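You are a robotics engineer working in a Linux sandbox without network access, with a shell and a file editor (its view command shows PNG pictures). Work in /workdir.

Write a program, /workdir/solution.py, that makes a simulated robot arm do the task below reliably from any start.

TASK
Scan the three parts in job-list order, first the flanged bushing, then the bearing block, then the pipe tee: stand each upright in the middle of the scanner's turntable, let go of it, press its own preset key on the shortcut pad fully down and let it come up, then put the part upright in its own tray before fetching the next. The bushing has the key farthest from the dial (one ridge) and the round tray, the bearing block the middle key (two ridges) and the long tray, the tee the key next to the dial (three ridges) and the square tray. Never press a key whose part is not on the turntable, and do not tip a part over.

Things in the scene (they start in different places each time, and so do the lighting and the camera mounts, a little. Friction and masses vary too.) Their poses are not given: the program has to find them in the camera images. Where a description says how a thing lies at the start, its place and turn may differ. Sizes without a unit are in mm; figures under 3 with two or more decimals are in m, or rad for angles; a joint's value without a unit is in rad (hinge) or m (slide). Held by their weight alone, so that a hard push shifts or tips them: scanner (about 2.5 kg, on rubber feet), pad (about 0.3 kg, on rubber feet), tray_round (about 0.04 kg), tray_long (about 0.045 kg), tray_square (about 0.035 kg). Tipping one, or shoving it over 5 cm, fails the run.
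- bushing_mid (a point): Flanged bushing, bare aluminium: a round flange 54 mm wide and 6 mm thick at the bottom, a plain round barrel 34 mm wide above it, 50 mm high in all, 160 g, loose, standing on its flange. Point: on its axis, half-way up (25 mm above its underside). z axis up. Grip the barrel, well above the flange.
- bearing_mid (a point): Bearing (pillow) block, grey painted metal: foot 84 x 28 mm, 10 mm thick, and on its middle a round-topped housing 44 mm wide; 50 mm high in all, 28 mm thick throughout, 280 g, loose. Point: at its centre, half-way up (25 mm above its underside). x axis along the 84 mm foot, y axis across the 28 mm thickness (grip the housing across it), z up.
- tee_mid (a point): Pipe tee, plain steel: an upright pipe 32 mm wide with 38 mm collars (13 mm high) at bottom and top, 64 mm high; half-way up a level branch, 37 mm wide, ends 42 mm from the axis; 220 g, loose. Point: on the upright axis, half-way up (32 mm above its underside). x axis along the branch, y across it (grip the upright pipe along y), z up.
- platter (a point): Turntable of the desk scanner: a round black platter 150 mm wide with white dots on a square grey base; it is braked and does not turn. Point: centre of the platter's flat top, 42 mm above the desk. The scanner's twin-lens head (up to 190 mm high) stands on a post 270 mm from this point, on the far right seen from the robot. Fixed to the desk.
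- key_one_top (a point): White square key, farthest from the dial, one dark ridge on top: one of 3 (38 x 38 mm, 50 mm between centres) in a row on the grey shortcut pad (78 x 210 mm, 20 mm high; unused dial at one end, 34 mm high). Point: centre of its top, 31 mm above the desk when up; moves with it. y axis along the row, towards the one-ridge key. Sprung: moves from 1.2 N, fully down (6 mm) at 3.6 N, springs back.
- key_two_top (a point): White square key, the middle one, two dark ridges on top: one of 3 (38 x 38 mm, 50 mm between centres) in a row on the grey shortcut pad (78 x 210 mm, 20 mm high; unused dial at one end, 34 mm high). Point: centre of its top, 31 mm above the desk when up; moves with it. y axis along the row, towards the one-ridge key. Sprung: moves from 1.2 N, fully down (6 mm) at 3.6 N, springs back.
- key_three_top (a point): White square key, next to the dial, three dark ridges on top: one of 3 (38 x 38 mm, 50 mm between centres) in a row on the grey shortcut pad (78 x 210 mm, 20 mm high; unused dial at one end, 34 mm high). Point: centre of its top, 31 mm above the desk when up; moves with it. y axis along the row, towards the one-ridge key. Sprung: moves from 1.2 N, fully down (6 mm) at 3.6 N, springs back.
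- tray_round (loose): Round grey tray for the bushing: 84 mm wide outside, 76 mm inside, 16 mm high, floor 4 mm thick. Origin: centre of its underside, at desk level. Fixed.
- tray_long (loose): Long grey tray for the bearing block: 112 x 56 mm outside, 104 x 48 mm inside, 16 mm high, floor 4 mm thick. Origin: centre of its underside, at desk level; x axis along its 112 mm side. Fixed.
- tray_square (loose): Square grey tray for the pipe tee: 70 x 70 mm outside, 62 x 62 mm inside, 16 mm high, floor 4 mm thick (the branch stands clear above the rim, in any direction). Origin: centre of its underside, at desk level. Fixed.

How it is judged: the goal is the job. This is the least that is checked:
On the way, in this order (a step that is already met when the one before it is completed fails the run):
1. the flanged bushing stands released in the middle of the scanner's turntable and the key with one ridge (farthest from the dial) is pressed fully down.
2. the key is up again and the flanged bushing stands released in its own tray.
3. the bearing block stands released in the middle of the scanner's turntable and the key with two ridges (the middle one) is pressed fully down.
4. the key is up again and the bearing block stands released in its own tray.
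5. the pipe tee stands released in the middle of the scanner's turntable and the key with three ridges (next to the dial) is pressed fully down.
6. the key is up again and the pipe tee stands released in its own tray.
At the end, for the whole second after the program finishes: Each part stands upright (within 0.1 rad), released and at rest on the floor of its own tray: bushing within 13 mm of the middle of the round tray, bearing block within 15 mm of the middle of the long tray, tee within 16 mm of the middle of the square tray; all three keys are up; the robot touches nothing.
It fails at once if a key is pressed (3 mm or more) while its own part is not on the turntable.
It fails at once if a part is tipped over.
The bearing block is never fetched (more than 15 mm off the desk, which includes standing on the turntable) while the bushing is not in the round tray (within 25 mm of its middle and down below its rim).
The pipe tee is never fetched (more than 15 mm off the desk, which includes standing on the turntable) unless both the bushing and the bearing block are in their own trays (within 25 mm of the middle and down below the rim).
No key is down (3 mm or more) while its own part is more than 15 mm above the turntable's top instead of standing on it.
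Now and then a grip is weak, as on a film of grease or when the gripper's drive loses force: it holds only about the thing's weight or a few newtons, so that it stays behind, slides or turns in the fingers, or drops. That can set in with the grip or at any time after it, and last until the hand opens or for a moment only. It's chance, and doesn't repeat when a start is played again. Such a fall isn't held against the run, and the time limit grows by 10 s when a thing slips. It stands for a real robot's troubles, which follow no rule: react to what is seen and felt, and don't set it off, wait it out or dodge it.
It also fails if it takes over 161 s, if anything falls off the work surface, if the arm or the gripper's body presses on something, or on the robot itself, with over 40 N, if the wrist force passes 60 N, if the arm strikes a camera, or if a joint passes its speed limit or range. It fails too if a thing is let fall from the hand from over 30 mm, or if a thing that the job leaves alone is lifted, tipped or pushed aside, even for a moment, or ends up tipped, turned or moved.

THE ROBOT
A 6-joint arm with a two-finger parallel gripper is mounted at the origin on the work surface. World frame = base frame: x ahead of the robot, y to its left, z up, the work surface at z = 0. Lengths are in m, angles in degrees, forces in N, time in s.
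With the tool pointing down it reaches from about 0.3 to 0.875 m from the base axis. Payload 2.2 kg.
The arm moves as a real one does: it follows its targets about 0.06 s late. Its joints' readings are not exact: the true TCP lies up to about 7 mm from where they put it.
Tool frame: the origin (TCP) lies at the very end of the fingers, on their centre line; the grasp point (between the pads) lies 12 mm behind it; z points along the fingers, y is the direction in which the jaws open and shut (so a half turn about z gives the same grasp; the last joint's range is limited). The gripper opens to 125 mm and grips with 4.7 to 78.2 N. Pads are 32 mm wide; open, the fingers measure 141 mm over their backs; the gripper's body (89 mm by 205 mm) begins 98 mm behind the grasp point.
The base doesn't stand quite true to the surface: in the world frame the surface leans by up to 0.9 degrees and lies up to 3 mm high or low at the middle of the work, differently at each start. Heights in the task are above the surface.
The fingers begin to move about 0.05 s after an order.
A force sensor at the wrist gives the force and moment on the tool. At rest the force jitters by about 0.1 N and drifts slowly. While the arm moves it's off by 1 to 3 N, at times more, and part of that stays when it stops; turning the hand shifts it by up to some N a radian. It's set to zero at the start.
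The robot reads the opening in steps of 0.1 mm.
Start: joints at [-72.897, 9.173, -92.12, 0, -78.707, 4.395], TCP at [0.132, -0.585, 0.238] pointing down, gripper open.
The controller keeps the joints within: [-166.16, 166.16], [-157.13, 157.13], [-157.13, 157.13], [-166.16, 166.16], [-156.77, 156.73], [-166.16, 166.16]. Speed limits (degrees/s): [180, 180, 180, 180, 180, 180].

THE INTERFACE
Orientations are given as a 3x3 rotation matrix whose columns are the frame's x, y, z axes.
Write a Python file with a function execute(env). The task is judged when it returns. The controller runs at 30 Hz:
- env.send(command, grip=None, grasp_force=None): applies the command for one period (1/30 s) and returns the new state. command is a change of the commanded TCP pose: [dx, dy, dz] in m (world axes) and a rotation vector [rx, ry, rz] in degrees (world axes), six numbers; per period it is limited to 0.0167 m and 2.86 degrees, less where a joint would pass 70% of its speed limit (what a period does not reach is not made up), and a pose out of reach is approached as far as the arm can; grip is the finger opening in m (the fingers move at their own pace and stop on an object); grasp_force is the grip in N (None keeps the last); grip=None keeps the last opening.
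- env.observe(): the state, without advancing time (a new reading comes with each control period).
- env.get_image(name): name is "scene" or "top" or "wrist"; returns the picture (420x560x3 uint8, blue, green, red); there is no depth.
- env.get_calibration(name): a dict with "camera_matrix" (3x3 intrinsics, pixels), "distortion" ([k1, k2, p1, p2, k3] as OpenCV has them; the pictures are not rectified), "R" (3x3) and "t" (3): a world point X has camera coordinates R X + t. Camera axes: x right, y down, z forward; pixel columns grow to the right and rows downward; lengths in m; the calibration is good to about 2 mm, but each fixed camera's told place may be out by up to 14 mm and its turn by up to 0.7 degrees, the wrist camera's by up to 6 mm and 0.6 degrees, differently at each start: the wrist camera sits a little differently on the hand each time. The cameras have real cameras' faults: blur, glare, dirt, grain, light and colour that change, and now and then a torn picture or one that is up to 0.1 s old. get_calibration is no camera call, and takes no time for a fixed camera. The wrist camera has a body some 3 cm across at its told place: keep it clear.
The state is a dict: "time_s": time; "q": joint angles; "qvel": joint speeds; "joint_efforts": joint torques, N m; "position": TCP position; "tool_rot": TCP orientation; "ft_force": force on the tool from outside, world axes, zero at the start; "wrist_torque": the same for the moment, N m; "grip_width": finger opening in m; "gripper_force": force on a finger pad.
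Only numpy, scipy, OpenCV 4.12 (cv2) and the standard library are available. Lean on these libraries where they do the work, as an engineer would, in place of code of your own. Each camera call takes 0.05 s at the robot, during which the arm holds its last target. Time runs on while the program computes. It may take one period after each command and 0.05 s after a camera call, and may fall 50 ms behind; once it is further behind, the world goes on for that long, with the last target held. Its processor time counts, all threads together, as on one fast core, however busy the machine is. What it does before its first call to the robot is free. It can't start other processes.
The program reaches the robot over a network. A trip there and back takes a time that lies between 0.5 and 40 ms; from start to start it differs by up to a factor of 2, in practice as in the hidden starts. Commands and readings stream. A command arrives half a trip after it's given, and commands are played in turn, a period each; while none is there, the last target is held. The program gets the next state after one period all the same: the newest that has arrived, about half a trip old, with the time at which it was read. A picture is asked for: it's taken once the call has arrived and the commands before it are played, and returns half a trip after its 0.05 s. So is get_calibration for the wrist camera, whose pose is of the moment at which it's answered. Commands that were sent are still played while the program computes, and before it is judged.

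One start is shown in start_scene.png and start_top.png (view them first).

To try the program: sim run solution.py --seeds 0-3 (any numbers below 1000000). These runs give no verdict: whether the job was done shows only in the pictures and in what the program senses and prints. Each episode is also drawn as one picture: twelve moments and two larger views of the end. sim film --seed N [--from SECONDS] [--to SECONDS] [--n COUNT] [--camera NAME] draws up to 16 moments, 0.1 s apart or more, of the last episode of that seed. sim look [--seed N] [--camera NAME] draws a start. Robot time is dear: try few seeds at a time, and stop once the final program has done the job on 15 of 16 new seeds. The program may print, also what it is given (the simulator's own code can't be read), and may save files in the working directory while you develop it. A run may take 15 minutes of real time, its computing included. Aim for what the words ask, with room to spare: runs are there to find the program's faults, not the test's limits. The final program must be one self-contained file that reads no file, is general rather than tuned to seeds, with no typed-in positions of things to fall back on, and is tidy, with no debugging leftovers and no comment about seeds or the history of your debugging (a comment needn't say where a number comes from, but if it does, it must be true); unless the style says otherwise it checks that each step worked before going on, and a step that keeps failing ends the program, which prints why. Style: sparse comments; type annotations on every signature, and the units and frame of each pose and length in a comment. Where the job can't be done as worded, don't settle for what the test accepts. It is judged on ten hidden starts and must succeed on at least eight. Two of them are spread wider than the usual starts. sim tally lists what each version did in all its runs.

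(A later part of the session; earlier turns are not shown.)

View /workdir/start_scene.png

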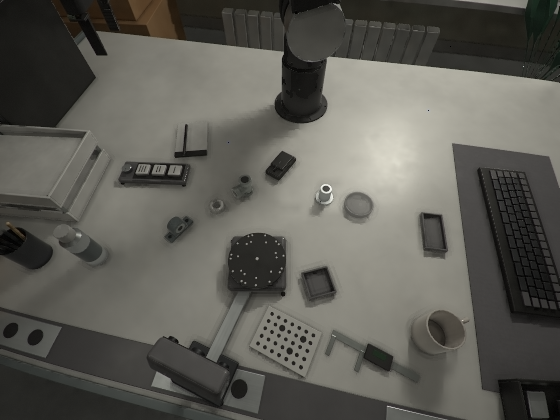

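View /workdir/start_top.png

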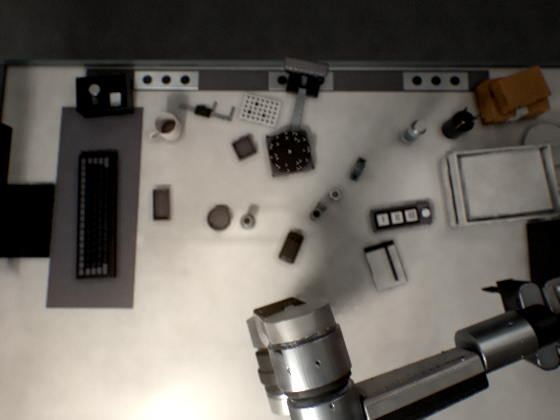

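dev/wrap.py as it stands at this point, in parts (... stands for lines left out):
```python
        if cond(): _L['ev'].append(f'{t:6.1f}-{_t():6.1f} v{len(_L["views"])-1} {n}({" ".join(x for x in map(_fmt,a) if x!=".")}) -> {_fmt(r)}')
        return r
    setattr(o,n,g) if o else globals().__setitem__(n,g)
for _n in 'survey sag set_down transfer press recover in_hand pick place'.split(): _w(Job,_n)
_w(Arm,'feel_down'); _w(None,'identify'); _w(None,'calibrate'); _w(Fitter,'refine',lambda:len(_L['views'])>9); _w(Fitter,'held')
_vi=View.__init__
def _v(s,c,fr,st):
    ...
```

View /workdir/pics/part_1_13.png

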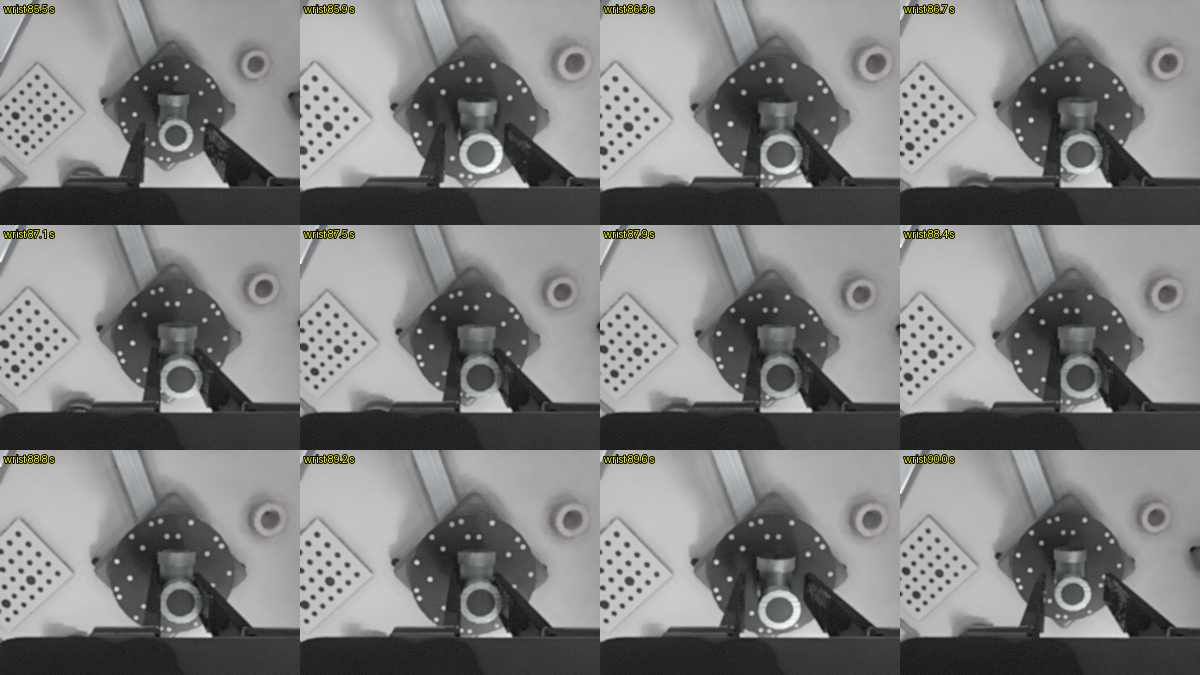

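```bash
cd /workdir/dev; cat > t9.py <<'E'
from util import *
import re
piv=dict(bushing=.034,bearing=.034,tee=.057)
def held(v,name,rel):
    yaw=np.arctan2(v.tool[1,0],v.tool[0,0]); F=Fitter([v]); R=[]
    moves=np.array(list(itertools.product((-.002,-.001,0,.001,.002),(-.001,0,.001),np.arange(-.04,.005,.002))))
    ch=np.c_[moves@turn(yaw).T,np.zeros(len(moves))]; pv=piv[name]*UP
    for t in np.arange(-12,13)*.04:
        M=Rotation.from_rotvec([0,t,0]).as_matrix()@turn(rel)
        sh=[s._replace(corners=(s.corners-pv)@M.T+pv) for s in MODELS[name].shapes]
        sc=F.scorer(sh,np.r_[v.tcp-GRIP_HEIGHT*UP,yaw])(ch); i=sc.argmax(); R.append((sc[i],t,moves[i]))
    b=max(R,key=lambda r:r[0]); return b,R[12]
T=[]
for s in range(16):
    L,V=loadrun(s); o=f'{s:2d}'
    for i,e in events(L,' sag('):
        n,rel=re.search(r'sag\((\w+) .*, ([-\d.]+)\]',e).groups(); b,z=held(V[i],n,float(rel)/1000)
        o+=f' |{np.degrees(b[1]):3.0f} {-b[2][2]*1e3:2.0f} {(b[0]-z[0])*100:2.0f}'
    P=ident(L); i=next(events(L,'sag(tee'))[0]-1; F=Fitter([V[i]]); p=F.refine(MODELS['tee'],P['tee']).pose
    for F in (F,Fitter(V[:9])):
        Y=np.arange(0,360,10); sc=np.array([F.scorer(MODELS['tee'].pointer,p+[0,0,0,np.radians(y)])(np.zeros((1,4)))[0] for y in Y])
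        o+=f' || {sc[[0,1,-1]].max():.2f} {sc[4:-3].max():.2f}'
    print(o)
    if s<3:
        v=V[next(events(L,'press(bearing'))[0]]; p=Fitter([v]).refine(MODELS['pad'],P['pad']).pose
        Y,X=np.meshgrid(np.arange(-.15,.1,.00025),np.arange(-.045,.045,.00025)); im=np.exp(cv2.remap(v.log,v.project(placed(np.dstack([X,Y,X*0+.032]),p)).astype('f4'),None,2)); im=im/im.max()*255; im[:12,::40]=0; T.append(im.astype('u1'))
tile(T,1)
E
python3 t9.py
```

View /workdir/pics/m0.png

```text
 0 |  2  4  4 |  0  4  0 |  0  6  0 |  0  4  0 |  2 12  1 |  0  2  0 |  0 -0  0 | -5  2  1 |  0  4  0 | -5  4  2 |  2  4  3 |  0  4  0 || 0.16 0.04 || 0.16 0.07
 1 |  0  4  0 |  5 -4  2 |  2  2  2 |  2  4  4 |  0  4  0 |  2  2  1 |  2  2  1 |  2  4  1 | -5  4  0 |  0  4  0 |  0  4  0 |  2  4  0 || 0.19 0.08 || 0.24 0.11
 2 |  2  2  8 |  2 -0  1 |  2 -0  0 |  0  2  0 |  0  6  0 | -2  2  1 | -2 -0  0 | -5  2  3 |  0  4  0 | -2  4  2 | -2  4  2 | -2  4  2 || 0.16 0.08 || 0.16 0.09
 3 |  2  6  5 |  0  8  0 |  0 -0  0 | -2  4  0 |  0  8  0 | -2  4  1 | -2  2  2 | -7 -4  6 | -5  4  2 | -7  4  4 | -2  6  2 | -2  6  5 || 0.16 0.02 || 0.12 0.08
 4 |  2  6  3 |  0  6  0 |  0  6  0 |  0  4  0 |  0  8  0 |  0  2  0 |  0 -0  0 | -2  4  1 | -5  4  0 | -5  4  4 | -5  4  3 |  0  4  0 || 0.09 0.05 || 0.13 0.08
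 5 |  2  2  2 |  2 -2  1 |  0  4  0 |  2  4  2 |  0  6  0 | -2  2  0 |  2 -0  1 |  2 12  1 |  0  6  0 |  0  6  0 |  0  4  0 |  0  4  0 || 0.19 0.08 || 0.26 0.10
 6 |  2  2  3 |  2 -2  4 |  2 -2  2 |  2 -0  3 |  2 10  0 | -2  4  0 | -2  2  1 |  2  4  1 |  0  4  0 |  0  4  0 |  0  4  0 |  2  4  0 || 0.22 0.05 || 0.24 0.08
 7 |  2  2  0 |  0  2  0 |  0  4  0 |  0  4  0 |  0  4  0 | -2 -0  1 | -2 -2  1 | -5  2  2 |  0  4  0 |  0  4  0 |  0  4  0 |  0  4  0 || 0.18 0.06 || 0.18 0.06
 8 |  2  2  2 |  0  4  0 |  0  6  0 |  0 -0  0 |  2 12  1 | -5  4  1 | -5  4  2 | -5  2  2 |  0  4  0 |  0  4  0 |  0  6  0 |  0  6  0 || 0.13 0.02 || 0.16 0.08
 9 |  2  4  3 |  2 -2  0 |  2 -0  1 |  2 -0  1 |  0  8  0 | -2  8  0 | -2  4  1 | -5  2  2 |  0  4  0 | -2  4  1 |  0  2  0 |  0  4  0 || 0.14 0.07 || 0.17 0.10
10 |  2  2  7 |  2 -0  2 |  0  6  0 |  0  2  0 |  0  4  0 | -2  2  0 | -5  2  1 | -5  2  2 |  0  6  0 |  0  4  0 |  0  6  0 |  0  6  0 || 0.18 0.09 || 0.15 0.11
11 |  2  2  3 |  0  2  0 |  0  6  0 |  0  2  0 | -2  4  1 | -2  4  1 | -2  8  1 | -5  2  2 | -5  4  0 |  2  2  2 | -5  4  2 | -2  4  2 || 0.15 0.03 || 0.15 0.07
12 |  0  2  0 |  2 -4  3 |  0 -0  0 |  2  4  2 | -2  4  1 | -2  2  2 | -2  2  1 | -5  2  4 |  0  4  0 | -2  4  3 | -2  4  4 |  2  4  3 || 0.20 0.09 || 0.29 0.11
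13 |  2  2  2 |  2  2  1 |  0  2  0 |  2  4  2 |  2 10  1 | -2  4  1 | -2  4  1 | -2 -0  1 |  7  6  8 |  5  8  4 |  0  4  0 |  5  6  4 |  0  4  0 | -5  2  1 || 0.19 0.12 || 0.23 0.11
14 |  0  4  0 |  2 -2  0 |  0  2  0 |  2  2  1 |  2  8  1 | -2  2  3 | -2 -0  2 |  2 10  0 |  0  4  0 |  0  2  0 |  0  4  0 |  0  4  0 || 0.23 0.05 || 0.25 0.11
15 |  2  4  1 |  2  4  1 |  0  6  0 |  0  6  0 |  2  6  0 |  0  2  0 |  0 -0  0 | -5  4  1 |  0  4  0 | -5  6  2 | -5  4  3 | -5  6  1 || 0.23 0.07 || 0.25 0.10
```

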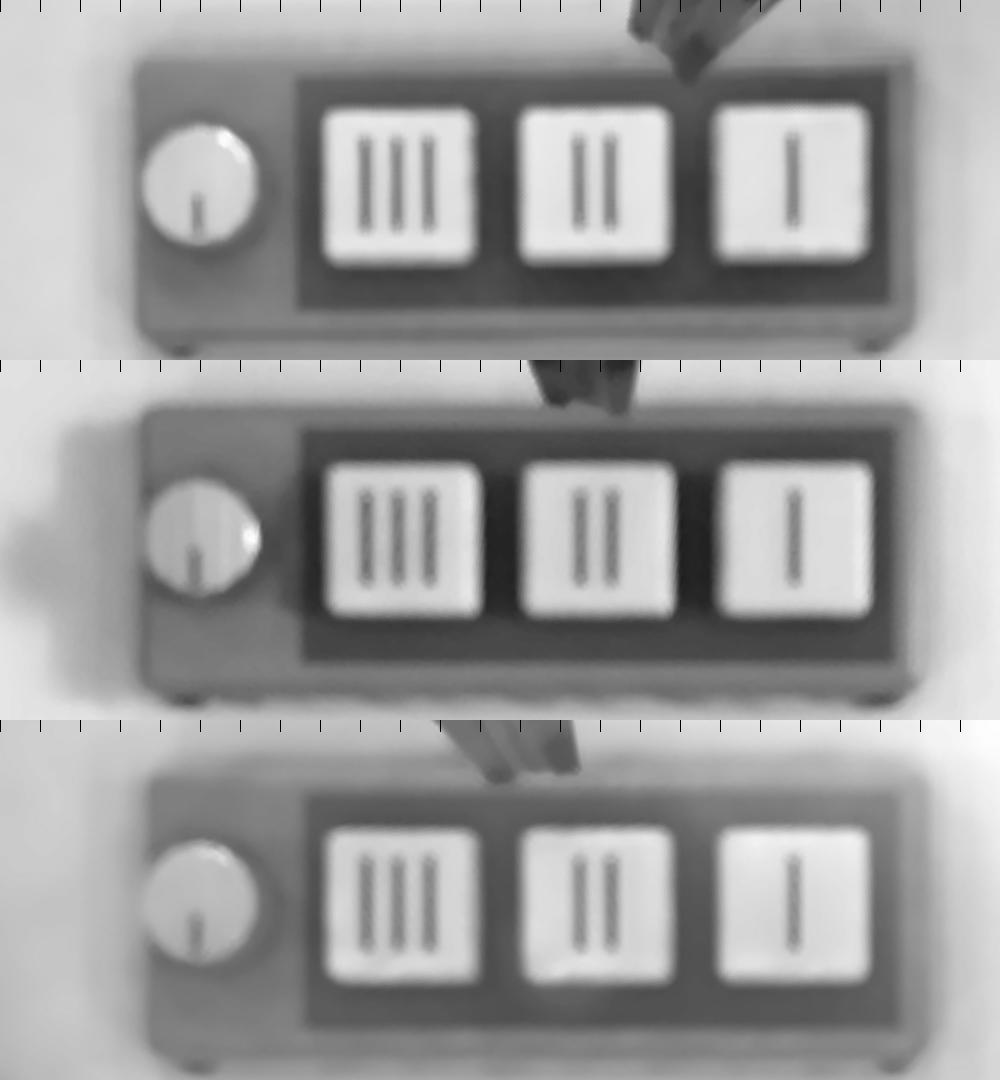

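```bash
cd /workdir/dev; cat > t10.py <<'E'
from util import *
import re
from multiprocessing import Pool
D={}
for s in range(12):
    L,V=loadrun(s)
    for i,e in events(L,' sag('):
        n,rel=re.search(r'sag\((\w+) .*, ([-\d.]+)\]',e).groups(); v=V[i]
        D.setdefault(n,[]).append((Fitter([v]),np.r_[v.tcp-.018*UP,np.arctan2(v.tool[1,0],v.tool[0,0])+float(rel)/1000]))
B={'bushing':(lambda p:[Shape(drum(p[0],0,6)),Shape(drum(p[1],6,p[2])),Shape(drum(p[3],p[4],p[4]),DARK,2)],[54,34,50,21,50]),
'tee':(lambda p:[Shape(drum(p[0],0,13)),Shape(drum(32,13,51),0,.3),*[Shape(drum(*z,0,32)[:,[2,0,1]]) for z in((p[1],14,p[2]),(p[3],p[2],p[4]))],Shape(drum(p[0],51,64)),Shape(drum(p[5],p[6],p[6]),DARK,2)],[38,31,29,37,42,26,64]),
'bearing':(lambda p:[Shape(box(p[0],p[1],0,10)),*[Shape(drum(p[2],p[3],p[3],x),DARK,2) for x in(-p[4],p[4])],Shape(np.r_[box(p[5],28,10,28),drum(44,-14,14,0,28)[:,[0,2,1]]])],[84,28,10,10,32,44])}
ch=np.array(list(itertools.product(np.arange(-.003,.0031,.0005),np.arange(-.003,.0031,.0005),[0],[0])))
def job(n):
    f,p=B[n]; p=np.array(p,float); ev=lambda p:np.mean([F.scorer(f(p),q)(ch).max() for F,q in D[n]]); b=b0=ev(p)
    for st in (2,1,1,.5):
        for i in range(len(p)):
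            for d in (st,-st):
                q=p.copy(); q[i]+=d; e=ev(q)
                if e>b: b,p=e,q; break
    off=np.array([ch[F.scorer(f(p),q)(ch).argmax(),:3]@F.views[0][0].tool for F,q in D[n]])*1e3
    return n,round(b0,3),round(b,3),p,off.mean(0).round(1),off.std(0).round(1)
for r in Pool(3).map(job,B): print(*r)
T=[crop([F.views[0][0]],n,q,400) for n in B for F,q in [D[n][k] for k in (5,13,22,29)]]; tile(T,4)
E
OMP_NUM_THREADS=1 python3 t10.py
```

View /workdir/pics/m0.png

```text
bushing 0.526 0.557 [51.5 32.  50.5 21.  49.5] [ 0.  -0.5  0. ] [0.7 0.2 0. ]
tee 0.38 0.465 [36.  32.  30.  35.5 40.5 24.  64. ] [-0.2 -0.8  0. ] [0.5 0.3 0. ]
bearing 0.425 0.445 [81.5 27.5 10.  12.  32.  40. ] [ 0.3 -0.7  0. ] [0.4 0.3 0. ]
```

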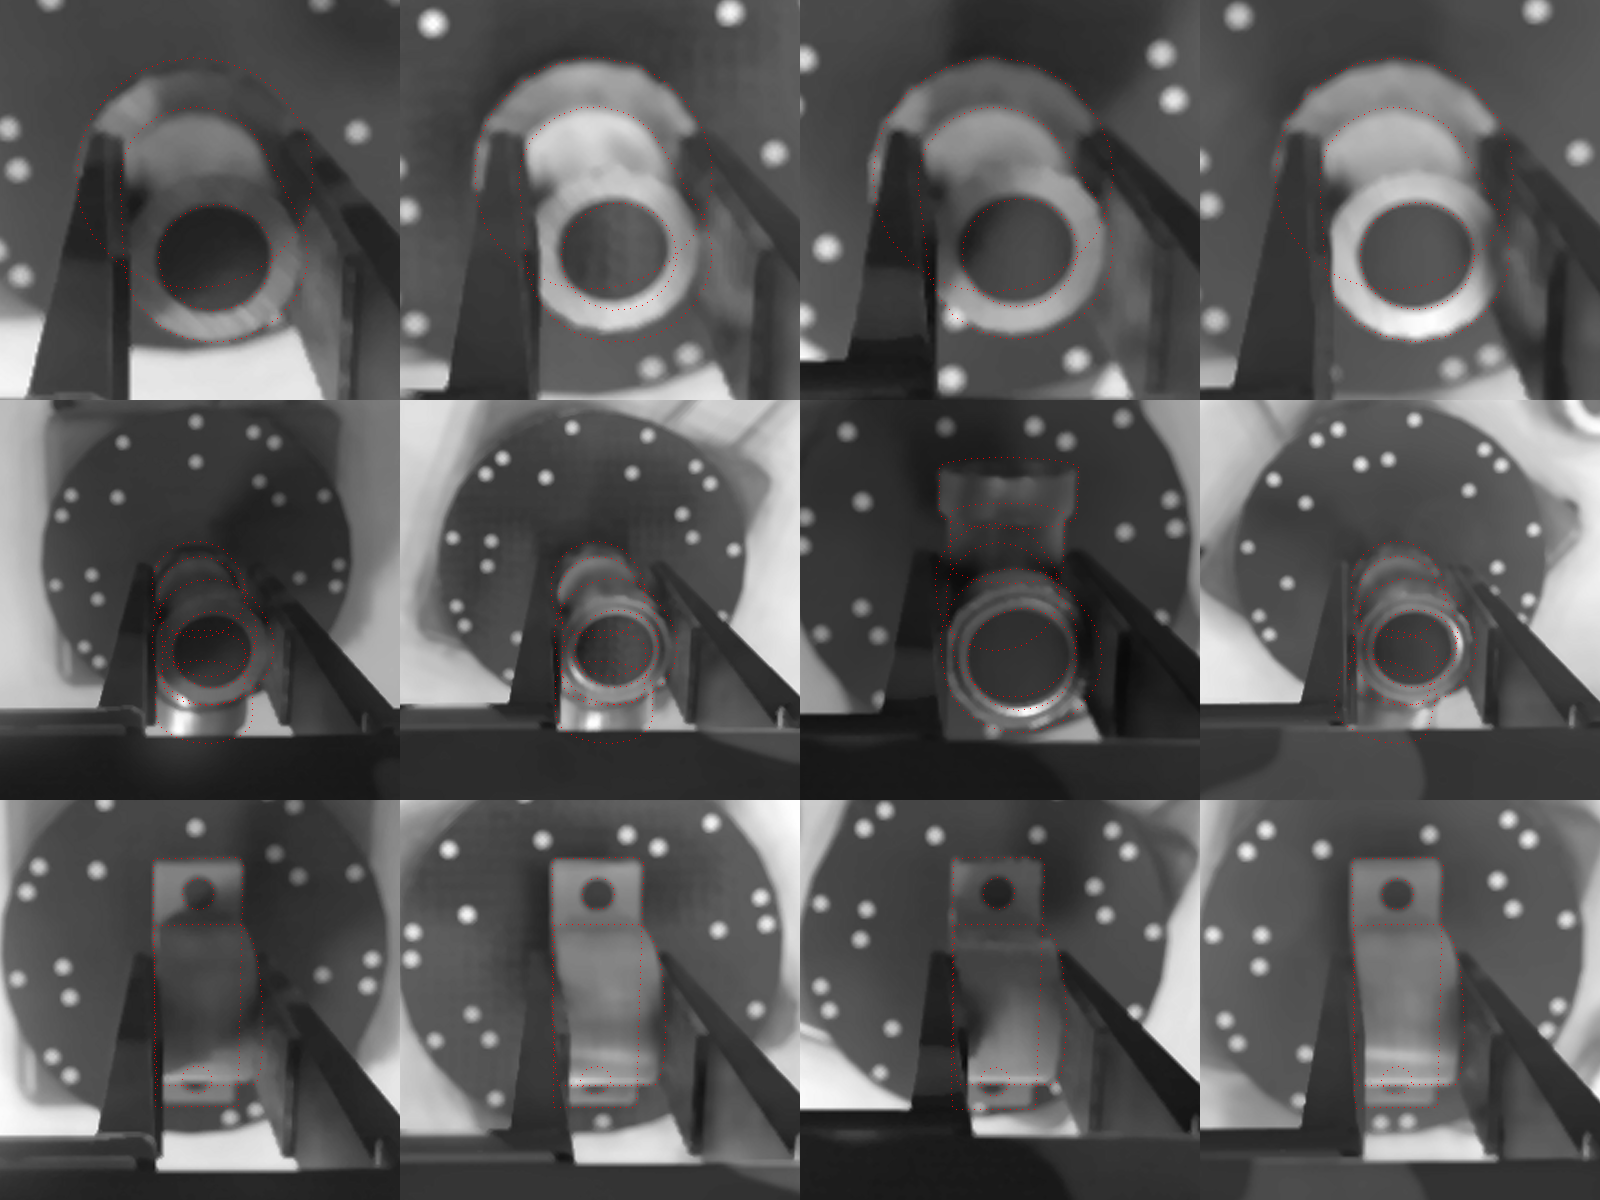

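```bash
cd /workdir/dev; cp ../solution.py v1.py; python3 - <<'E'
from ed import *
import ed
between("GRIP_HEIGHT = ","\n\nclass StepFailed",'''GRIP_HEIGHT = 0.018  # m, fingertips above a part's underside: clear of flange, foot and tray rim
GRIP_FORCE = 50.0  # N
JAW_ROOM = 0.02  # m that the fingers open beyond a part's width
LOOK_OPENING = 0.09  # m, lets the camera see a whole part between the fingers
TRAVEL_Z = 0.13  # m, world: the empty fingers clear a part that stands on the turntable
HAND_BODY = np.array([0.045, 0.103])  # m, half sizes along the tool's x and y
WRIST_RANGE = 2.5  # rad that the hand's yaw may differ from the arm's direction
ANY_YAW = np.pi / 2  # rad of play that allows every grasp direction
SURVEY_Z = 0.28  # m, world
# TCP x, y (m, world) and yaw (rad) of two sets of pictures, each covering the reachable desk
SURVEY = [(0.43, -0.38, -0.45), (0.60, -0.26, -0.2), (0.44, -0.08, 0.0),
          (0.60, 0.06, 0.0), (0.41, 0.25, 0.2), (0.58, 0.34, 0.45)]
SECOND_SURVEY = [(0.36, -0.22, -0.3), (0.56, -0.38, -0.3), (0.58, -0.10, 0.0),
                 (0.38, 0.10, 0.0), (0.58, 0.20, 0.2), (0.42, 0.42, 0.4)]
# TCP offset from the platter's centre (m, world axes) and yaw (rad) of the calibration pictures
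PLATTER_VIEWS = [(-0.03, 0.04, 0.18, 1.2), (-0.04, -0.04, 0.18, -0.9), (-0.018, 0.0, 0.07, -0.2)]
MIN_SCORE, SURE_SCORE = 0.2, 0.29
TRIES = 5
''')
between("BUSHING_BORE =","\n\ndef outline",'''# Sizes are those of the visible outlines. The pad's origin lies under its middle key.
BUSHING_BORE = Shape(drum(21, 50, 50), DARK, 2)
TEE_BORE = Shape(drum(24.5, 64, 64), DARK, 2)
TEE_BRANCH = [Shape(drum(*size, 0, 32)[:, [2, 0, 1]]) for size in ((32, 14, 30), (36, 30, 41))]
TEE_GLINTS = [Shape(box(20, 1, z, z, 31, y), EITHER, 0.5)
              for y, z in ((-12, 44), (-6, 48), (0, 49), (6, 48), (12, 44))]
BOLT_HOLES = [Shape(drum(10, 11, 11, x), DARK, 2) for x in (-32, 32)]
HOUSING = Shape(np.r_[box(42, 28, 10, 28), drum(44, -14, 14, 0, 28)[:, [0, 2, 1]]])
NUT_HOLE = Shape(drum(22, 15, 15), DARK, 2)
KEYS = [Shape(box(38, 38, 31, 31, 0, y), LIGHT) for y in (50, 0, -50)]
RIDGES = [Shape(box(24, 4, 32, 32, 0, y), DARK, 0.5) for y in (50, 4, -4, -42, -50, -58)]
MODELS = {
    "pad": Model([Shape(box(78, 210, 0, 20, 0, -20), DARK), Shape(drum(30, 34, 34, 0, -100), LIGHT),
                  *KEYS, *RIDGES], KEYS, 2 * np.pi),
    "long tray": tray(box, (112, 56), np.pi),
    "round tray": tray(drum, (84,), 0),
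    "square tray": tray(box, (70, 70), np.pi / 2),
    "tee": Model([Shape(drum(36.5, 0, 13)), Shape(drum(32, 13, 51), EITHER, 0.3), *TEE_BRANCH,
                  Shape(drum(36.5, 51, 64)), TEE_BORE], [TEE_BORE], 2 * np.pi,
                 [*TEE_BRANCH, *TEE_GLINTS, Shape(drum(42, 46, 64), weight=0)]),
    "bushing": Model([Shape(drum(52, 0, 6)), Shape(drum(32.5, 6, 50)), BUSHING_BORE],
                     [BUSHING_BORE], 0),
    "bearing": Model([Shape(box(82.5, 28, 0, 10)), *BOLT_HOLES, HOUSING],
                     [Shape(box(84, 28, 11, 11), DARK), *BOLT_HOLES], np.pi),
    # Not part of the job: known so that it is neither touched nor taken for the bushing.
    "nut": Model([Shape(drum(41, 0, 15)), NUT_HOLE], [NUT_HOLE], 0),
}
''')
between("    return Model([Shape(ring(3","\n\n# Sizes",'''    shapes = [Shape(ring(3, 0, 16), DARK), Shape(ring(-9, 16, 16), DARK), Shape(ring(-18, 6, 6), LIGHT),
              Shape(ring(-40, 4, 4), SAME, 0.7), Shape(ring(-51, 4, 4), SAME, 0.7)]
    return Model(shapes, [Shape(ring(2, 11, 11), DARK), Shape(ring(-18, 11, 11), LIGHT)], period)
''')
rep("(0.16, -0.60), (0.84, 0.60)","(0.16, -0.64), (0.84, 0.64)")
rep('''        return max((self.refine(model, start) for start in starts), key=lambda m: m.score)
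''','''        return max((self.refine(model, start) for start in starts), key=lambda m: m.score)

    def track(self, model: Model, pose: Array) -> Match:
        """Fit a thing that may have moved by up to 14 mm from a pose."""
        shifts = np.arange(-7, 8) * 0.002  # m
        turns = (0, -0.15, 0.15) if model.period else (0,)  # rad
        changes = np.array(list(itertools.product(shifts, shifts, (0,), turns)))
        return self.fit(model, pose + changes[self.scorer(model.shapes, pose)(changes).argmax()])
''')
rep('''def wrap(''','''def lean(pitch: float) -> Array:
    """Rotation by pitch (rad) about y."""
    return Rotation.from_rotvec([0, pitch, 0]).as_matrix()


def wrap(''')
i=ed.s.index("# ---------------------------------------------------------------- the arm")
rep(ed.s[i:],'''# ---------------------------------------------------------------- the arm

RATE = 30  # Hz
POINT_DOWN = np.diag([1.0, -1.0, -1.0])


def bearing_of(point: Array) -> float:
    """Direction (rad) from the robot's base to a point (m, world)."""
    return float(np.arctan2(point[1], point[0]))


class Arm:
    def __init__(self, env: Any) -> None:
        self.env = env
        self.state: State = env.observe()
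        self.camera = Camera(env.get_calibration("wrist"), self.state)
        # What is commanded: TCP (m, world), yaw and pitch (rad), orientation (world), opening (m).
        self.target = self.position.copy()
        self.yaw, self.pitch = bearing_of(self.state["tool_rot"][:, 0]), 0.0
        self.rot = turn(self.yaw) @ POINT_DOWN
        self.opening = 0.0

    @property
    def position(self) -> Array:
        """Measured TCP position (m, world)."""
        return self.state["position"]

    @property
    def width(self) -> float:
        """Measured finger opening (m)."""
        return self.state["grip_width"]

    def step(self, shift: Array, spin: float = 0.0, tip: float = 0.0) -> None:
        """For one period, change the target by a shift (m, world), a yaw and a pitch (rad)."""
        self.target, self.yaw, self.pitch = self.target + shift, self.yaw + spin, self.pitch + tip
        before, self.rot = self.rot, turn(self.yaw) @ lean(self.pitch) @ POINT_DOWN
        change = Rotation.from_matrix(self.rot @ before.T).as_rotvec(degrees=True)
        self.state = self.env.send(np.r_[shift, change], grip=self.opening, grasp_force=GRIP_FORCE)

    def hold(self, periods: int) -> float:
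        """Stand still; returns the mean upward force (N) on the tool."""
        total = 0.0
        for _ in range(periods):
            self.step(np.zeros(3))
            total += self.state["ft_force"][2]
        return total / periods

    def resync(self) -> None:
        """Take the resting pose as the commanded one, which removes any offset between the two."""
        self.hold(4)
        self.target, self.rot = self.position.copy(), self.state["tool_rot"]
        self.yaw += wrap(bearing_of(self.rot[:, 0]) - self.yaw)

    def move(self, goal: Array, yaw: float | None = None, pitch: float | None = None, speed: float = 0.24,
             limit: float = 20.0, stop: Callable[[], bool] | None = None) -> bool:
        """Move the TCP straight to goal (m, world), yaw and pitch (rad) at a mean speed (m/s).

        Returns False if `stop` or a change of force above `limit` (N) ended the move early.
        """
        shift = goal - self.target
        spin = 0.0 if yaw is None else yaw - self.yaw
        tip = 0.0 if pitch is None else pitch - self.pitch
        wrist = spin - bearing_of(goal) + bearing_of(self.target)  # rad that the last joint turns
        distance, angle = np.linalg.norm(shift), np.hypot(spin, 2 * tip)
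        gentle = 2.0 * np.cbrt(max(distance, 0.05 * angle))  # s, limits the jerk that makes the arm sway
        duration = max(distance / speed, angle / 0.78, abs(wrist) / 0.95, gentle)  # s
        phase = np.linspace(0, 1, int(duration * RATE) + 2)
        rest = self.state["ft_force"]
        for share in np.diff(phase ** 3 * (10 - 15 * phase + 6 * phase ** 2)):
            self.step(shift * share, spin * share, tip * share)
            if np.linalg.norm(self.state["ft_force"] - rest) > limit or (stop and stop()):
                return False
        return True

    def rise(self, z: float) -> None:
        """Go straight up to z (m, world), if below it."""
        if z > self.target[2]:
            self.move(np.r_[self.target[:2], z], limit=np.inf)

    def travel(self, goal: Array, yaw: float) -> None:
        """Take the empty hand to a goal (m, world) above the things and to a yaw (rad)."""
        self.rise(min(goal[2], TRAVEL_Z))
        if not self.move(goal, yaw, pitch=0.0):
            self.rise(self.target[2] + 0.03)
            raise StepFailed("the hand ran into something")

    def feel_down(self, lowest: float, force: float) -> float | None:
        """Sink until pushed back by `force` (N) more; returns that z (m, world), None at z `lowest`."""
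        rest = self.hold(4)
        while self.position[2] > lowest and self.target[2] > lowest - 0.005:
            self.step(-UP * 0.015 / RATE)
            if self.state["ft_force"][2] - rest > force:
                return float(self.position[2])
        return None

    def grip(self, opening: float) -> None:
        """Set the opening (m) and wait until the fingers have stopped."""
        self.opening = opening
        self.hold(5)
        for _ in range(RATE):
            before = self.width
            self.hold(2)
            if abs(self.width - before) < 0.0003:
                return

    def look(self, settle: int = 6) -> View:
        """The median of three pictures, which hides a torn one, after `settle` periods at rest."""
        self.hold(settle)
        frames = [self.env.get_image("wrist") for _ in range(2)]
        self.hold(1)
        view = View(self.camera, [*frames, self.env.get_image("wrist")], self.state)
        if np.linalg.norm(self.position - self.target) > 0.003:
            self.resync()
        return view


# ---------------------------------------------------------------- the job

class Part(NamedTuple):
    name: str
    tray: str
    key: float  # m, y of its key in the pad's frame
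    width: float  # m, between the pads
    pinch: float  # m above its underside: the middle of what the pads touch
    play: float  # rad that the hand may be turned from the part's x axis


JOB = [Part("bushing", "round tray", 0.05, 0.034, 0.034, ANY_YAW),
       Part("bearing", "long tray", 0.0, 0.028, 0.034, 0.0),
       Part("tee", "square tray", -0.05, 0.038, 0.057, 0.1)]


class Seat(NamedTuple):
    """How a part sits in the hand, in level axes that turn with the hand's yaw."""

    base: Array  # m, the centre of its underside from the TCP
    slide: float  # m that it has slid down
    pitch: float  # rad that it has turned between the pads


class Retry(Exception):
    """A mishap after which the hand is empty and the step can be tried again."""


class Job:
    def __init__(self, env: Any) -> None:
        self.arm = Arm(env)
        self.poses: dict[str, Array] = {}
        self.clutter = np.zeros((0, 2))  # m, world x and y of edges that belong to no known thing
        views = self.survey(SURVEY)
        self.platter = self.measure_platter(views)
        self.desk = self.platter.raised(-PLATTER_TOP)
        if self.map_desk(views) < SURE_SCORE:
            self.map_desk(views + self.survey(SECOND_SURVEY))
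        for name in MODELS.keys() - self.poses.keys() - {"nut"}:
            raise StepFailed(f"the {name} was not found")

    def survey(self, stations: Sequence[tuple[float, float, float]]) -> list[View]:
        """Pictures from stations given as x, y (m, world) and yaw (rad)."""
        views = []
        for x, y, yaw in stations:
            self.arm.travel(np.array([x, y, SURVEY_Z]), yaw)
            views.append(self.arm.look())
        return views

    def measure_platter(self, views: list[View]) -> Plane:
        """Add views of the platter, calibrate the camera on it and feel the height of its top."""
        arm, dots = self.arm, rough_platter(views)
        for *offset, yaw in PLATTER_VIEWS:
            arm.travel(dots[0] + offset, yaw)
            views.append(arm.look())
        seen = calibrate(arm.camera, views, dots)
        arm.resync()
        arm.travel(seen.centre + 0.014 * UP, arm.yaw)
        felt = arm.feel_down(seen.centre[2] - 0.014, 2.5)
        arm.rise(TRAVEL_Z)
        if felt is None:
            raise StepFailed("the turntable was not felt where it was seen")
        arm.camera.pos[2] += seen.centre[2] - felt
        return seen.raised(felt - seen.centre[2])

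    def map_desk(self, views: list[View]) -> float:
        """Find the things and the clutter; returns the weakest score of a thing that the job needs."""
        mosaic, scores = Mosaic(views, self.desk), {}
        self.poses.clear()
        for names in (["pad"], [part.tray for part in JOB], ["nut", *(part.name for part in JOB)]):
            for name, match in identify(mosaic, names, self.solids()).items():
                scores[name] = match.score
                if match.score >= MIN_SCORE:
                    self.poses[name] = match.pose
        self.clutter = mosaic.unexplained(self.solids())
        return min(score for name, score in scores.items() if name != "nut")

    def solids(self, without: str = "") -> list[Array]:
        """Corners (m, world) of the turntable and of each known thing but the named one."""
        things = [solid(name, pose) for name, pose in self.poses.items() if name != without]
        return [drum(190, 0, 42) + self.desk.centre, *things]

    def support(self, point: Array) -> Array:
        """The point (m, world) on the platter, a tray's floor or the desk below a point."""
        if np.linalg.norm(point[:2] - self.platter.centre[:2]) < 0.075:
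            return self.platter.under(point)
        in_tray = any(distance_to(solid(p.tray, self.poses[p.tray]), point[None]) < 0 for p in JOB)
        return self.desk.raised(TRAY_FLOOR if in_tray else 0.0).under(point)

    def choose_yaw(self, point: Array, axis: float, play: float, opening: float = 0.0,
                   obstacles: Sequence[Array] = ()) -> float:
        """The hand's yaw (rad) at a point (m, world), within `play` (rad) of a grasp axis (rad).

        It keeps the fingers, at an opening (m), from the obstacles (m, world) and the hand's body
        from clutter, which may be tall.
        """
        fingers = box(32, 1000 * opening + 20, 0, 0)
        fingers = np.r_[fingers, fingers * [0, 1, 1]]
        notches, options = int(play / 0.09), []
        for half_turns, off in itertools.product((-1, 0, 1), np.arange(-notches, notches + 1) * 0.09):
            yaw = wrap(axis, np.pi) + half_turns * np.pi + off
            if abs(yaw - bearing_of(point)) > WRIST_RANGE:
                continue
            local = np.abs((self.clutter - point[:2]) @ turn(yaw)[:2, :2])
            under_body = np.clip((HAND_BODY + 0.03 - local).min(axis=1) / 0.03, 0, 1).sum()
            cost = 0.3 * abs(yaw - self.arm.yaw) + 0.15 * abs(yaw) + 0.3 * np.sqrt(under_body)
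            cost += 2 * abs(off) if play < ANY_YAW else 0.0
            for corners in obstacles:
                gap = distance_to(corners, placed(fingers, np.r_[point[:3], yaw]))  # m
                cost += 4 * max(0.0, 1 - gap / 0.02) ** 2
            options.append((cost, yaw))
        return min(options)[1]

    def inspect(self, name: str, point: Array, yaw: float) -> None:
        """Refine the pose of a tray or the pad, looking from above a point (m, world) at a yaw (rad)."""
        self.arm.opening = 0.0
        for attempt in range(3):
            self.arm.travel(np.r_[point[:2], TRAVEL_Z + 0.04 * attempt], yaw)
            match = Fitter([self.arm.look()]).refine(MODELS[name], self.poses[name])
            if match.score >= MIN_SCORE:
                self.poses[name] = match.pose
                return
        raise StepFailed(f"the {name} is not where it was first seen")

    def sight(self, part: Part) -> bool:
        """Update a part's pose from a picture taken above it; False if it is not standing there."""
        pose = self.poses[part.name]
        match = Fitter([self.arm.look()]).track(MODELS[part.name], np.r_[self.support(pose), pose[3]])
        if match.score >= MIN_SCORE:
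            self.poses[part.name] = match.pose
        return match.score >= MIN_SCORE

    def recover(self, part: Part) -> None:
        """Find a part again near where it was last known to be."""
        arm, last, views = self.arm, self.poses[part.name], []
        arm.opening = 0.0
        arm.rise(0.21)
        for offset in ((-0.04, 0.07, 0), (-0.04, -0.05, 0), (0.03, 0.05, 0)):  # m, axes of the hand's yaw
            arm.travel(np.r_[last[:2] + (turn(arm.yaw) @ offset)[:2], 0.22], arm.yaw)
            views.append(arm.look())
        others = [solid(name, pose) for name, pose in self.poses.items()
                  if name != part.name and not name.endswith("tray")]
        matches = [match for floor in (self.desk.raised(TRAY_FLOOR / 2), self.platter)
                   for match in search(Mosaic(views, floor), part.name, others)
                   if match.score >= SURE_SCORE and np.linalg.norm(match.pose[:2] - last[:2]) < 0.15
                   and abs(match.pose[2] - self.support(match.pose)[2]) < 0.01]
        if not matches:
            raise StepFailed(f"the {part.name} was lost, or does not stand upright")
        self.poses[part.name] = max(matches, key=lambda match: match.score).pose

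    def hover(self, part: Part) -> None:
        """Bring the open hand above a part, turned for the grasp, until two sightings agree."""
        for _ in range(3):
            pose = self.poses[part.name]
            obstacles = [corners for corners in self.solids(part.name) if corners[:, 2].max() > pose[2] + 0.01]
            yaw = self.choose_yaw(pose, pose[3], part.play, part.width + JAW_ROOM, obstacles)
            self.arm.opening = LOOK_OPENING
            self.arm.travel(np.r_[pose[:2], TRAVEL_Z], yaw)
            if not self.sight(part):
                break
            change = self.poses[part.name] - pose
            twist = wrap(change[3], np.pi)  # rad
            if np.linalg.norm(change[:2]) < 0.007 and abs(twist) < 0.25:
                self.arm.opening = part.width + JAW_ROOM
                self.arm.travel(np.r_[pose[:2] + change[:2], TRAVEL_Z], yaw + twist)
                return
        self.recover(part)
        raise Retry("it was not where it was expected")

    def lost(self, part: Part) -> bool:
        """Whether the fingers have closed further than the part allows."""
        return self.arm.width < part.width - 0.009

    def seat(self, part: Part, twist: float) -> Seat:
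        """See how a held part sits; twist is its yaw (rad) relative to the hand's."""
        view, pivot = self.arm.look(settle=3), part.pinch * UP
        fitter, grasped = Fitter([view]), np.r_[view.tcp - GRIP_HEIGHT * UP, self.arm.yaw]
        shifts = np.array(list(itertools.product((-1, 0, 1), (-1, 0, 1), range(-40, 3, 2)))) / 1000  # m
        changes = np.c_[shifts @ turn(self.arm.yaw).T, np.zeros(len(shifts))]
        options = []
        for pitch in (0.0, *np.outer((-1, 1), np.arange(0.1, 0.51, 0.05)).ravel()):
            rot = lean(pitch) @ turn(twist)
            shapes = [shape._replace(corners=(shape.corners - pivot) @ rot.T + pivot)
                      for shape in MODELS[part.name].shapes]
            # A slip is believed only if it fits clearly better than none.
            scores = fitter.scorer(shapes, grasped)(changes) + shifts[:, 2] - 0.1 * np.sqrt(abs(pitch))
            shift = shifts[scores.argmax()]
            options.append((scores.max(), Seat(shift + pivot - rot @ pivot - GRIP_HEIGHT * UP, -shift[2], pitch)))
        return max(options, key=lambda option: option[0])[1]

    def release(self, part: Part) -> None:
        """Open the hand and raise it clear of the part."""
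        self.arm.grip(max(self.arm.width, part.width + JAW_ROOM))
        self.arm.rise(TRAVEL_Z)
        self.arm.opening = LOOK_OPENING
        self.arm.travel(self.arm.target, self.arm.yaw)

    def set_down(self, part: Part, spot: Array, twist: float) -> None:
        """Stand a held part on the spot (m, world) below and let go; twist (rad) as in `seat`."""
        arm, high = self.arm, self.arm.target[2]
        for attempt in range(3):
            seat = self.seat(part, twist)
            if self.lost(part):
                break
            goal = spot - lean(-seat.pitch) @ seat.base  # the hand leans so that the part is upright
            arm.move(np.r_[goal[:2], high], pitch=-seat.pitch)
            near = np.r_[goal[:2], min(goal[2] + 0.008, high)]
            if arm.move(near, speed=0.07, limit=6.0, stop=lambda: self.lost(part)):
                arm.feel_down(spot[2] + GRIP_HEIGHT - 0.004, 3.0)
            arm.rise(arm.position[2])
            if self.lost(part) or arm.position[2] < goal[2] + 0.008 + 0.002 * attempt:
                break
            arm.rise(high)
        else:
            raise StepFailed(f"the {part.name} keeps landing on something above its place")
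        self.release(part)

    def grasp(self, part: Part) -> None:
        """Close the fingers on a standing part."""
        self.hover(part)
        if not self.arm.move(self.poses[part.name][:3] + GRIP_HEIGHT * UP, speed=0.08, limit=5.0):
            self.arm.rise(TRAVEL_Z)
            raise Retry("the hand met something on the way down")
        self.arm.grip(part.width - 0.013)
        if abs(self.arm.width - part.width) > 0.004:
            self.release(part)
            raise Retry("the fingers did not close on it squarely")

    def transfer(self, part: Part, spot: Array, axis: float | None) -> None:
        """One try at standing a part on a spot (m, world), along an axis (rad) if one is given."""
        arm = self.arm
        self.grasp(part)
        start = self.poses[part.name]
        twist = start[3] - arm.yaw  # rad
        path = np.linspace(start[:2], spot[:2], 30)
        tops = [corners[:, 2].max() for corners in self.solids(part.name) if distance_to(corners, path) < 0.06]
        high = max(start[2], spot[2], *tops) + 0.025 + GRIP_HEIGHT  # m, world
        arm.move(np.r_[start[:2], high], speed=0.06, stop=lambda: self.lost(part))
        seat = self.seat(part, twist)
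        if self.lost(part) or seat.slide > 0.011 or abs(seat.pitch) > 0.22:
            self.set_down(part, start[:3], twist)
            raise Retry("it slipped as it was lifted")
        yaw = self.choose_yaw(spot, arm.yaw, ANY_YAW) if axis is None else self.choose_yaw(spot, axis, 0.0)
        arrived = arm.move(np.r_[spot[:2], high], yaw, speed=0.13, limit=10.0, stop=lambda: self.lost(part))
        if not arrived and not self.lost(part):
            arm.rise(high + 0.04)
            arrived = arm.move(np.r_[spot[:2], high + 0.04], yaw, speed=0.1, limit=10.0,
                               stop=lambda: self.lost(part))
        self.poses[part.name] = np.r_[self.support(arm.position), arm.yaw + twist]
        if self.lost(part):
            self.release(part)
            self.recover(part)
            raise Retry("it fell from the hand")
        if not arrived:
            raise StepFailed(f"the {part.name} keeps striking something on its way")
        self.set_down(part, spot, twist)
        if not self.sight(part):
            self.recover(part)
        if np.linalg.norm(self.poses[part.name][:2] - spot[:2]) > 0.007:
            raise Retry("it came to stand off the middle")

    def bring(self, part: Part, where: str, spot: Array, axis: float | None = None) -> None:
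        """Stand a part on a spot (m, world), along an axis (rad) if given, trying again if need be."""
        for _ in range(TRIES):
            try:
                return self.transfer(part, spot, axis)
            except Retry as mishap:
                print(f"Taking the {part.name} to the {where}: {mishap}.")
        raise StepFailed(f"the {part.name} could not be brought to the {where}")

    def press(self, part: Part) -> None:
        """Press a part's key down to its stop and feel it come up again."""
        arm, offset = self.arm, np.array([0, part.key, 0])  # m, pad frame
        for _ in range(3):
            key = placed(offset, self.poses["pad"])
            yaw = self.choose_yaw(key, arm.yaw, ANY_YAW)
            self.inspect("pad", key - 0.018 * turn(yaw)[:, 0], yaw)
            key = self.desk.raised(KEY_TOP).under(placed(offset, self.poses["pad"]))
            arm.move(key + 0.008 * UP, limit=6.0)
            top = arm.feel_down(key[2] - 0.01, 1.0)
            bottom = None if top is None else arm.feel_down(key[2] - 0.016, 5.0)
            worked = bottom is not None and top - bottom > 0.003
            if worked:
                arm.hold(8)
                arm.rise(bottom + 0.004)
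                arm.hold(3)
                spring = arm.hold(4)  # N
                arm.rise(bottom + 0.012)
                arm.hold(3)
                worked = spring - arm.hold(4) > 0.5
            arm.rise(TRAVEL_Z)
            if worked:
                return
            print(f"The {part.name}'s key was not felt to go down and come up.")
        raise StepFailed(f"the {part.name}'s key could not be pressed")

    def run(self) -> None:
        for part in sorted(JOB, key=lambda part: -self.poses[part.tray][0]):
            pose = self.poses[part.tray]
            yaw = bearing_of(pose) / 2
            self.inspect(part.tray, pose[:3] + turn(yaw) @ (-0.05, 0.0, 0.0), yaw)
        for part in JOB:
            self.bring(part, "turntable", self.platter.centre)
            self.press(part)
            pose = self.poses[part.tray]
            axis = pose[3] if part.tray == "long tray" else None
            self.bring(part, part.tray, pose[:3] + TRAY_FLOOR * UP, axis)


def execute(env: Any) -> None:
    cv2.setNumThreads(1)
    try:
        Job(env).run()
        print("All three parts are scanned and in their trays.")
    except StepFailed as failure:
        print(f"Stopped: {failure}.")
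''')
rep("bearing_of","azimuth")
rep('''class Match(NamedTuple)''','''XXclass Match(NamedTuple)''')
rep('''        return poses


XX''','''        return poses

    def unexplained(self, known: list[Array]) -> Array:
        """World x and y (m) of the edges that lie well outside the known footprints (m, world)."""
        busy = (np.linalg.norm(self.layer(0.015), axis=2) > 0.3).astype(np.uint8)
        for corners in known:
            cv2.fillConvexPoly(busy, self.footprint(corners), 0)
            cv2.polylines(busy, [self.footprint(corners)], True, 0, 24)
        return self.grid[::2, ::2][busy[::2, ::2] > 0]

    def footprint(self, corners: Array) -> Array:
        """The polygon (cells) that corners (m, world) cover."""
        return cv2.convexHull(((corners[:, :2] - self.AREA[0]) / self.CELL).astype(np.int32))


''')
between("        for footprint in taken:","        poses = []",'''        for corners in taken:
            cv2.fillConvexPoly(best, self.footprint(corners), 0)
''')
E
sed -i "s/'survey sag set_down transfer press recover in_hand pick place'/'measure_platter map_desk seat set_down grasp transfer press recover'/; s/_w(Fitter,'held')/_w(Fitter,'track')/; s/_w(Fitter,'refine',lambda:len(_L\['views'\])>9)/_w(Fitter,'refine',lambda:__import__('sys')._getframe(2).f_code.co_name=='inspect')/" wrap.py
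cat > t11.py <<'E'
from util import *
import re,types
from multiprocessing import Pool
def job(s):
    L,V=loadrun(s); o=f'{s:2d}'; J=Job.__new__(Job); t=time.process_time()
    for i,e in events(L,' sag('):
        n,rel=re.search(r'sag\((\w+) .*, ([-\d.]+)\]',e).groups(); v=V[i]
        J.arm=types.SimpleNamespace(look=lambda settle:v,yaw=azimuth(v.tool[:,0])); r=J.seat([p for p in JOB if p.name==n][0],float(rel)/1000)
        o+=f' |{np.degrees(r.pitch):2.0f} {r.slide*1e3:2.0f}'
    o+=f' t{(time.process_time()-t)/12:.2f}'
    c,sl=eval(next(events(L,'survey'))[1].split('->')[1]); J.platter=Plane(np.array(c)/1e3,np.array(sl)/1e3); J.desk=J.platter.raised(-.042); J.poses={}
    w=J.map_desk(V[:9]); P=ident(L); F=Fitter(V[:9])
    o+=f' weakest {w:.2f} maxd {max(np.linalg.norm((P[n]-J.poses[n])[:2]) for n in P)*1e3:.0f} tee {np.degrees(wrap(P["tee"][3]-J.poses["tee"][3])):.0f} pad {F.refine(MODELS["pad"],P["pad"]).score:.2f} flip {F.refine(MODELS["pad"],P["pad"]+[0,0,0,np.pi]).score:.2f}'
    im=np.zeros((340,640,3),'u1')
    for x,y in J.clutter: cv2.circle(im,(int((.64-y)*500),int((.84-x)*500)),1,(255,255,255),-1)
    for k in J.solids(): cv2.polylines(im,[cv2.convexHull((([.64,.84]-k[:,1::-1])*500).astype('i4'))],True,(0,200,255))
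    return o,cv2.resize(im,None,fx=.65,fy=.65,interpolation=3)
o,T=zip(*Pool(4).map(job,range(16))); print('\n'.join(o)); tile(list(T),4)
E
OMP_NUM_THREADS=1 python3 t11.py
```

View /workdir/pics/m0.png

```text
 0 | 0  2 | 0 -0 | 0 -2 | 0 -2 | 0  2 | 0 -0 | 0 -0 | 0 -0 | 0  2 | 0  2 | 0  2 | 0 -0 t0.03 weakest 0.35 maxd 3 tee -0 pad 0.55 flip 0.38
 1 | 0  2 | 0  2 | 0  4 | 0  4 | 0  4 | 0  2 | 0 -0 | 0 -0 | 0  2 | 0  2 | 0  2 | 0  2 t0.04 weakest 0.33 maxd 3 tee -0 pad 0.61 flip 0.47
 2 | 0 -0 | 0 -0 | 0 -2 | 0 -0 | 0  4 | 0 -2 | 0 -0 | 0 -2 | 0  2 | 0 -2 | 0 -0 | 0 -0 t0.04 weakest 0.33 maxd 3 tee -6 pad 0.45 flip 0.34
 3 | 0  6 | 0  6 | 0 -2 | 0 -0 | 0  2 | 0 -2 | 0 -2 | 0 -2 | 0  2 | 0  2 | 0  2 | 0 -0 t0.04 weakest 0.38 maxd 3 tee -1 pad 0.49 flip 0.31
 4 | 0  4 | 0 -2 | 0 -2 | 0 -2 | 0  2 | 0  2 | 0  2 | 0 -2 | 0 -0 | 0 -0 | 0 -0 | 0 -2 t0.03 weakest 0.35 maxd 3 tee -30 pad 0.51 flip 0.36
 5 | 0 -0 | 0 -0 | 0 -2 | 0  4 | 0  4 | 0  2 | 0 -0 | 0  4 | 0  4 | 0  4 | 0 -2 | 0 -0 t0.03 weakest 0.38 maxd 6 tee 1 pad 0.56 flip 0.41
 6 | 0 -2 | 0 -2 | 0  2 | 0  4 | 0  2 | 0  4 | 0 -0 | 0  4 | 0  2 | 0 -0 | 0 -2 | 0  2 t0.03 weakest 0.31 maxd 4 tee -1 pad 0.45 flip 0.30
 7 | 0  2 | 0 -0 | 0 -2 | 0 -0 | 0  2 | 0 -0 | 0 -2 | 0 -2 | 0  2 | 0  2 | 0 -0 | 0 -0 t0.03 weakest 0.37 maxd 4 tee 1 pad 0.57 flip 0.39
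 8 | 0 -2 | 0  2 | 0 -2 | 0 -2 | 0  2 | 0 -2 | 0 -2 | 0 -2 | 0  2 | 0  2 | 0 -2 | 0 -0 t0.04 weakest 0.33 maxd 2 tee -1 pad 0.50 flip 0.35
 9 | 0  2 | 0  2 | 0 -2 | 0 -2 | 0  6 | 0  4 | 0 -2 | 0 -0 | 0 -0 | 0 -0 | 0 -0 | 0 -0 t0.04 weakest 0.32 maxd 1 tee 10 pad 0.51 flip 0.39
10 | 0 -0 | 0 -2 | 0 -2 | 0 -0 | 0  2 | 0  2 | 0 -2 | 0  2 | 0 -0 | 0 -0 | 0 -0 | 0 -0 t0.04 weakest 0.38 maxd 1 tee -1 pad 0.56 flip 0.41
11 | 0 -0 | 0 -2 | 0 -2 | 0 -0 | 0  2 | 0 -2 | 0 -2 | 0 -2 | 0 -0 | 0 -0 | 0  2 | 0 -2 t0.03 weakest 0.35 maxd 1 tee -0 pad 0.55 flip 0.36
12 | 0 -2 | 0 -2 | 0 -2 | 0  2 | 0  2 | 0 -2 | 0 -2 | 0  2 | 0 -0 | 0 -2 | 0 -2 | 0 -2 t0.03 weakest 0.32 maxd 391 tee 0 pad 0.60 flip 0.39
13 | 0 -2 | 0 -0 | 0 -2 | 0  2 | 0  4 | 0 -0 | 0 -2 | 0 -2 | 6  2 | 9  4 | 0 -0 | 9 -0 | 0 -0 | 0 -0 t0.04 weakest 0.38 maxd 1 tee -1 pad 0.54 flip 0.37
14 | 0 -2 | 0 -2 | 0 -2 | 0 -0 | 0  2 | 0  2 | 0 -2 | 0  2 | 0 -0 | 0 -0 | 0 -2 | 0 -0 t0.03 weakest 0.33 maxd 2 tee -1 pad 0.58 flip 0.44
15 | 0  2 | 0  2 | 0 -2 | 0  4 | 0  2 | 0 -0 | 0 -0 | 0  2 | 0  2 | 0  2 | 0 -2 | 0 -0 t0.03 weakest 0.38 maxd 1 tee 0 pad 0.60 flip 0.43
```

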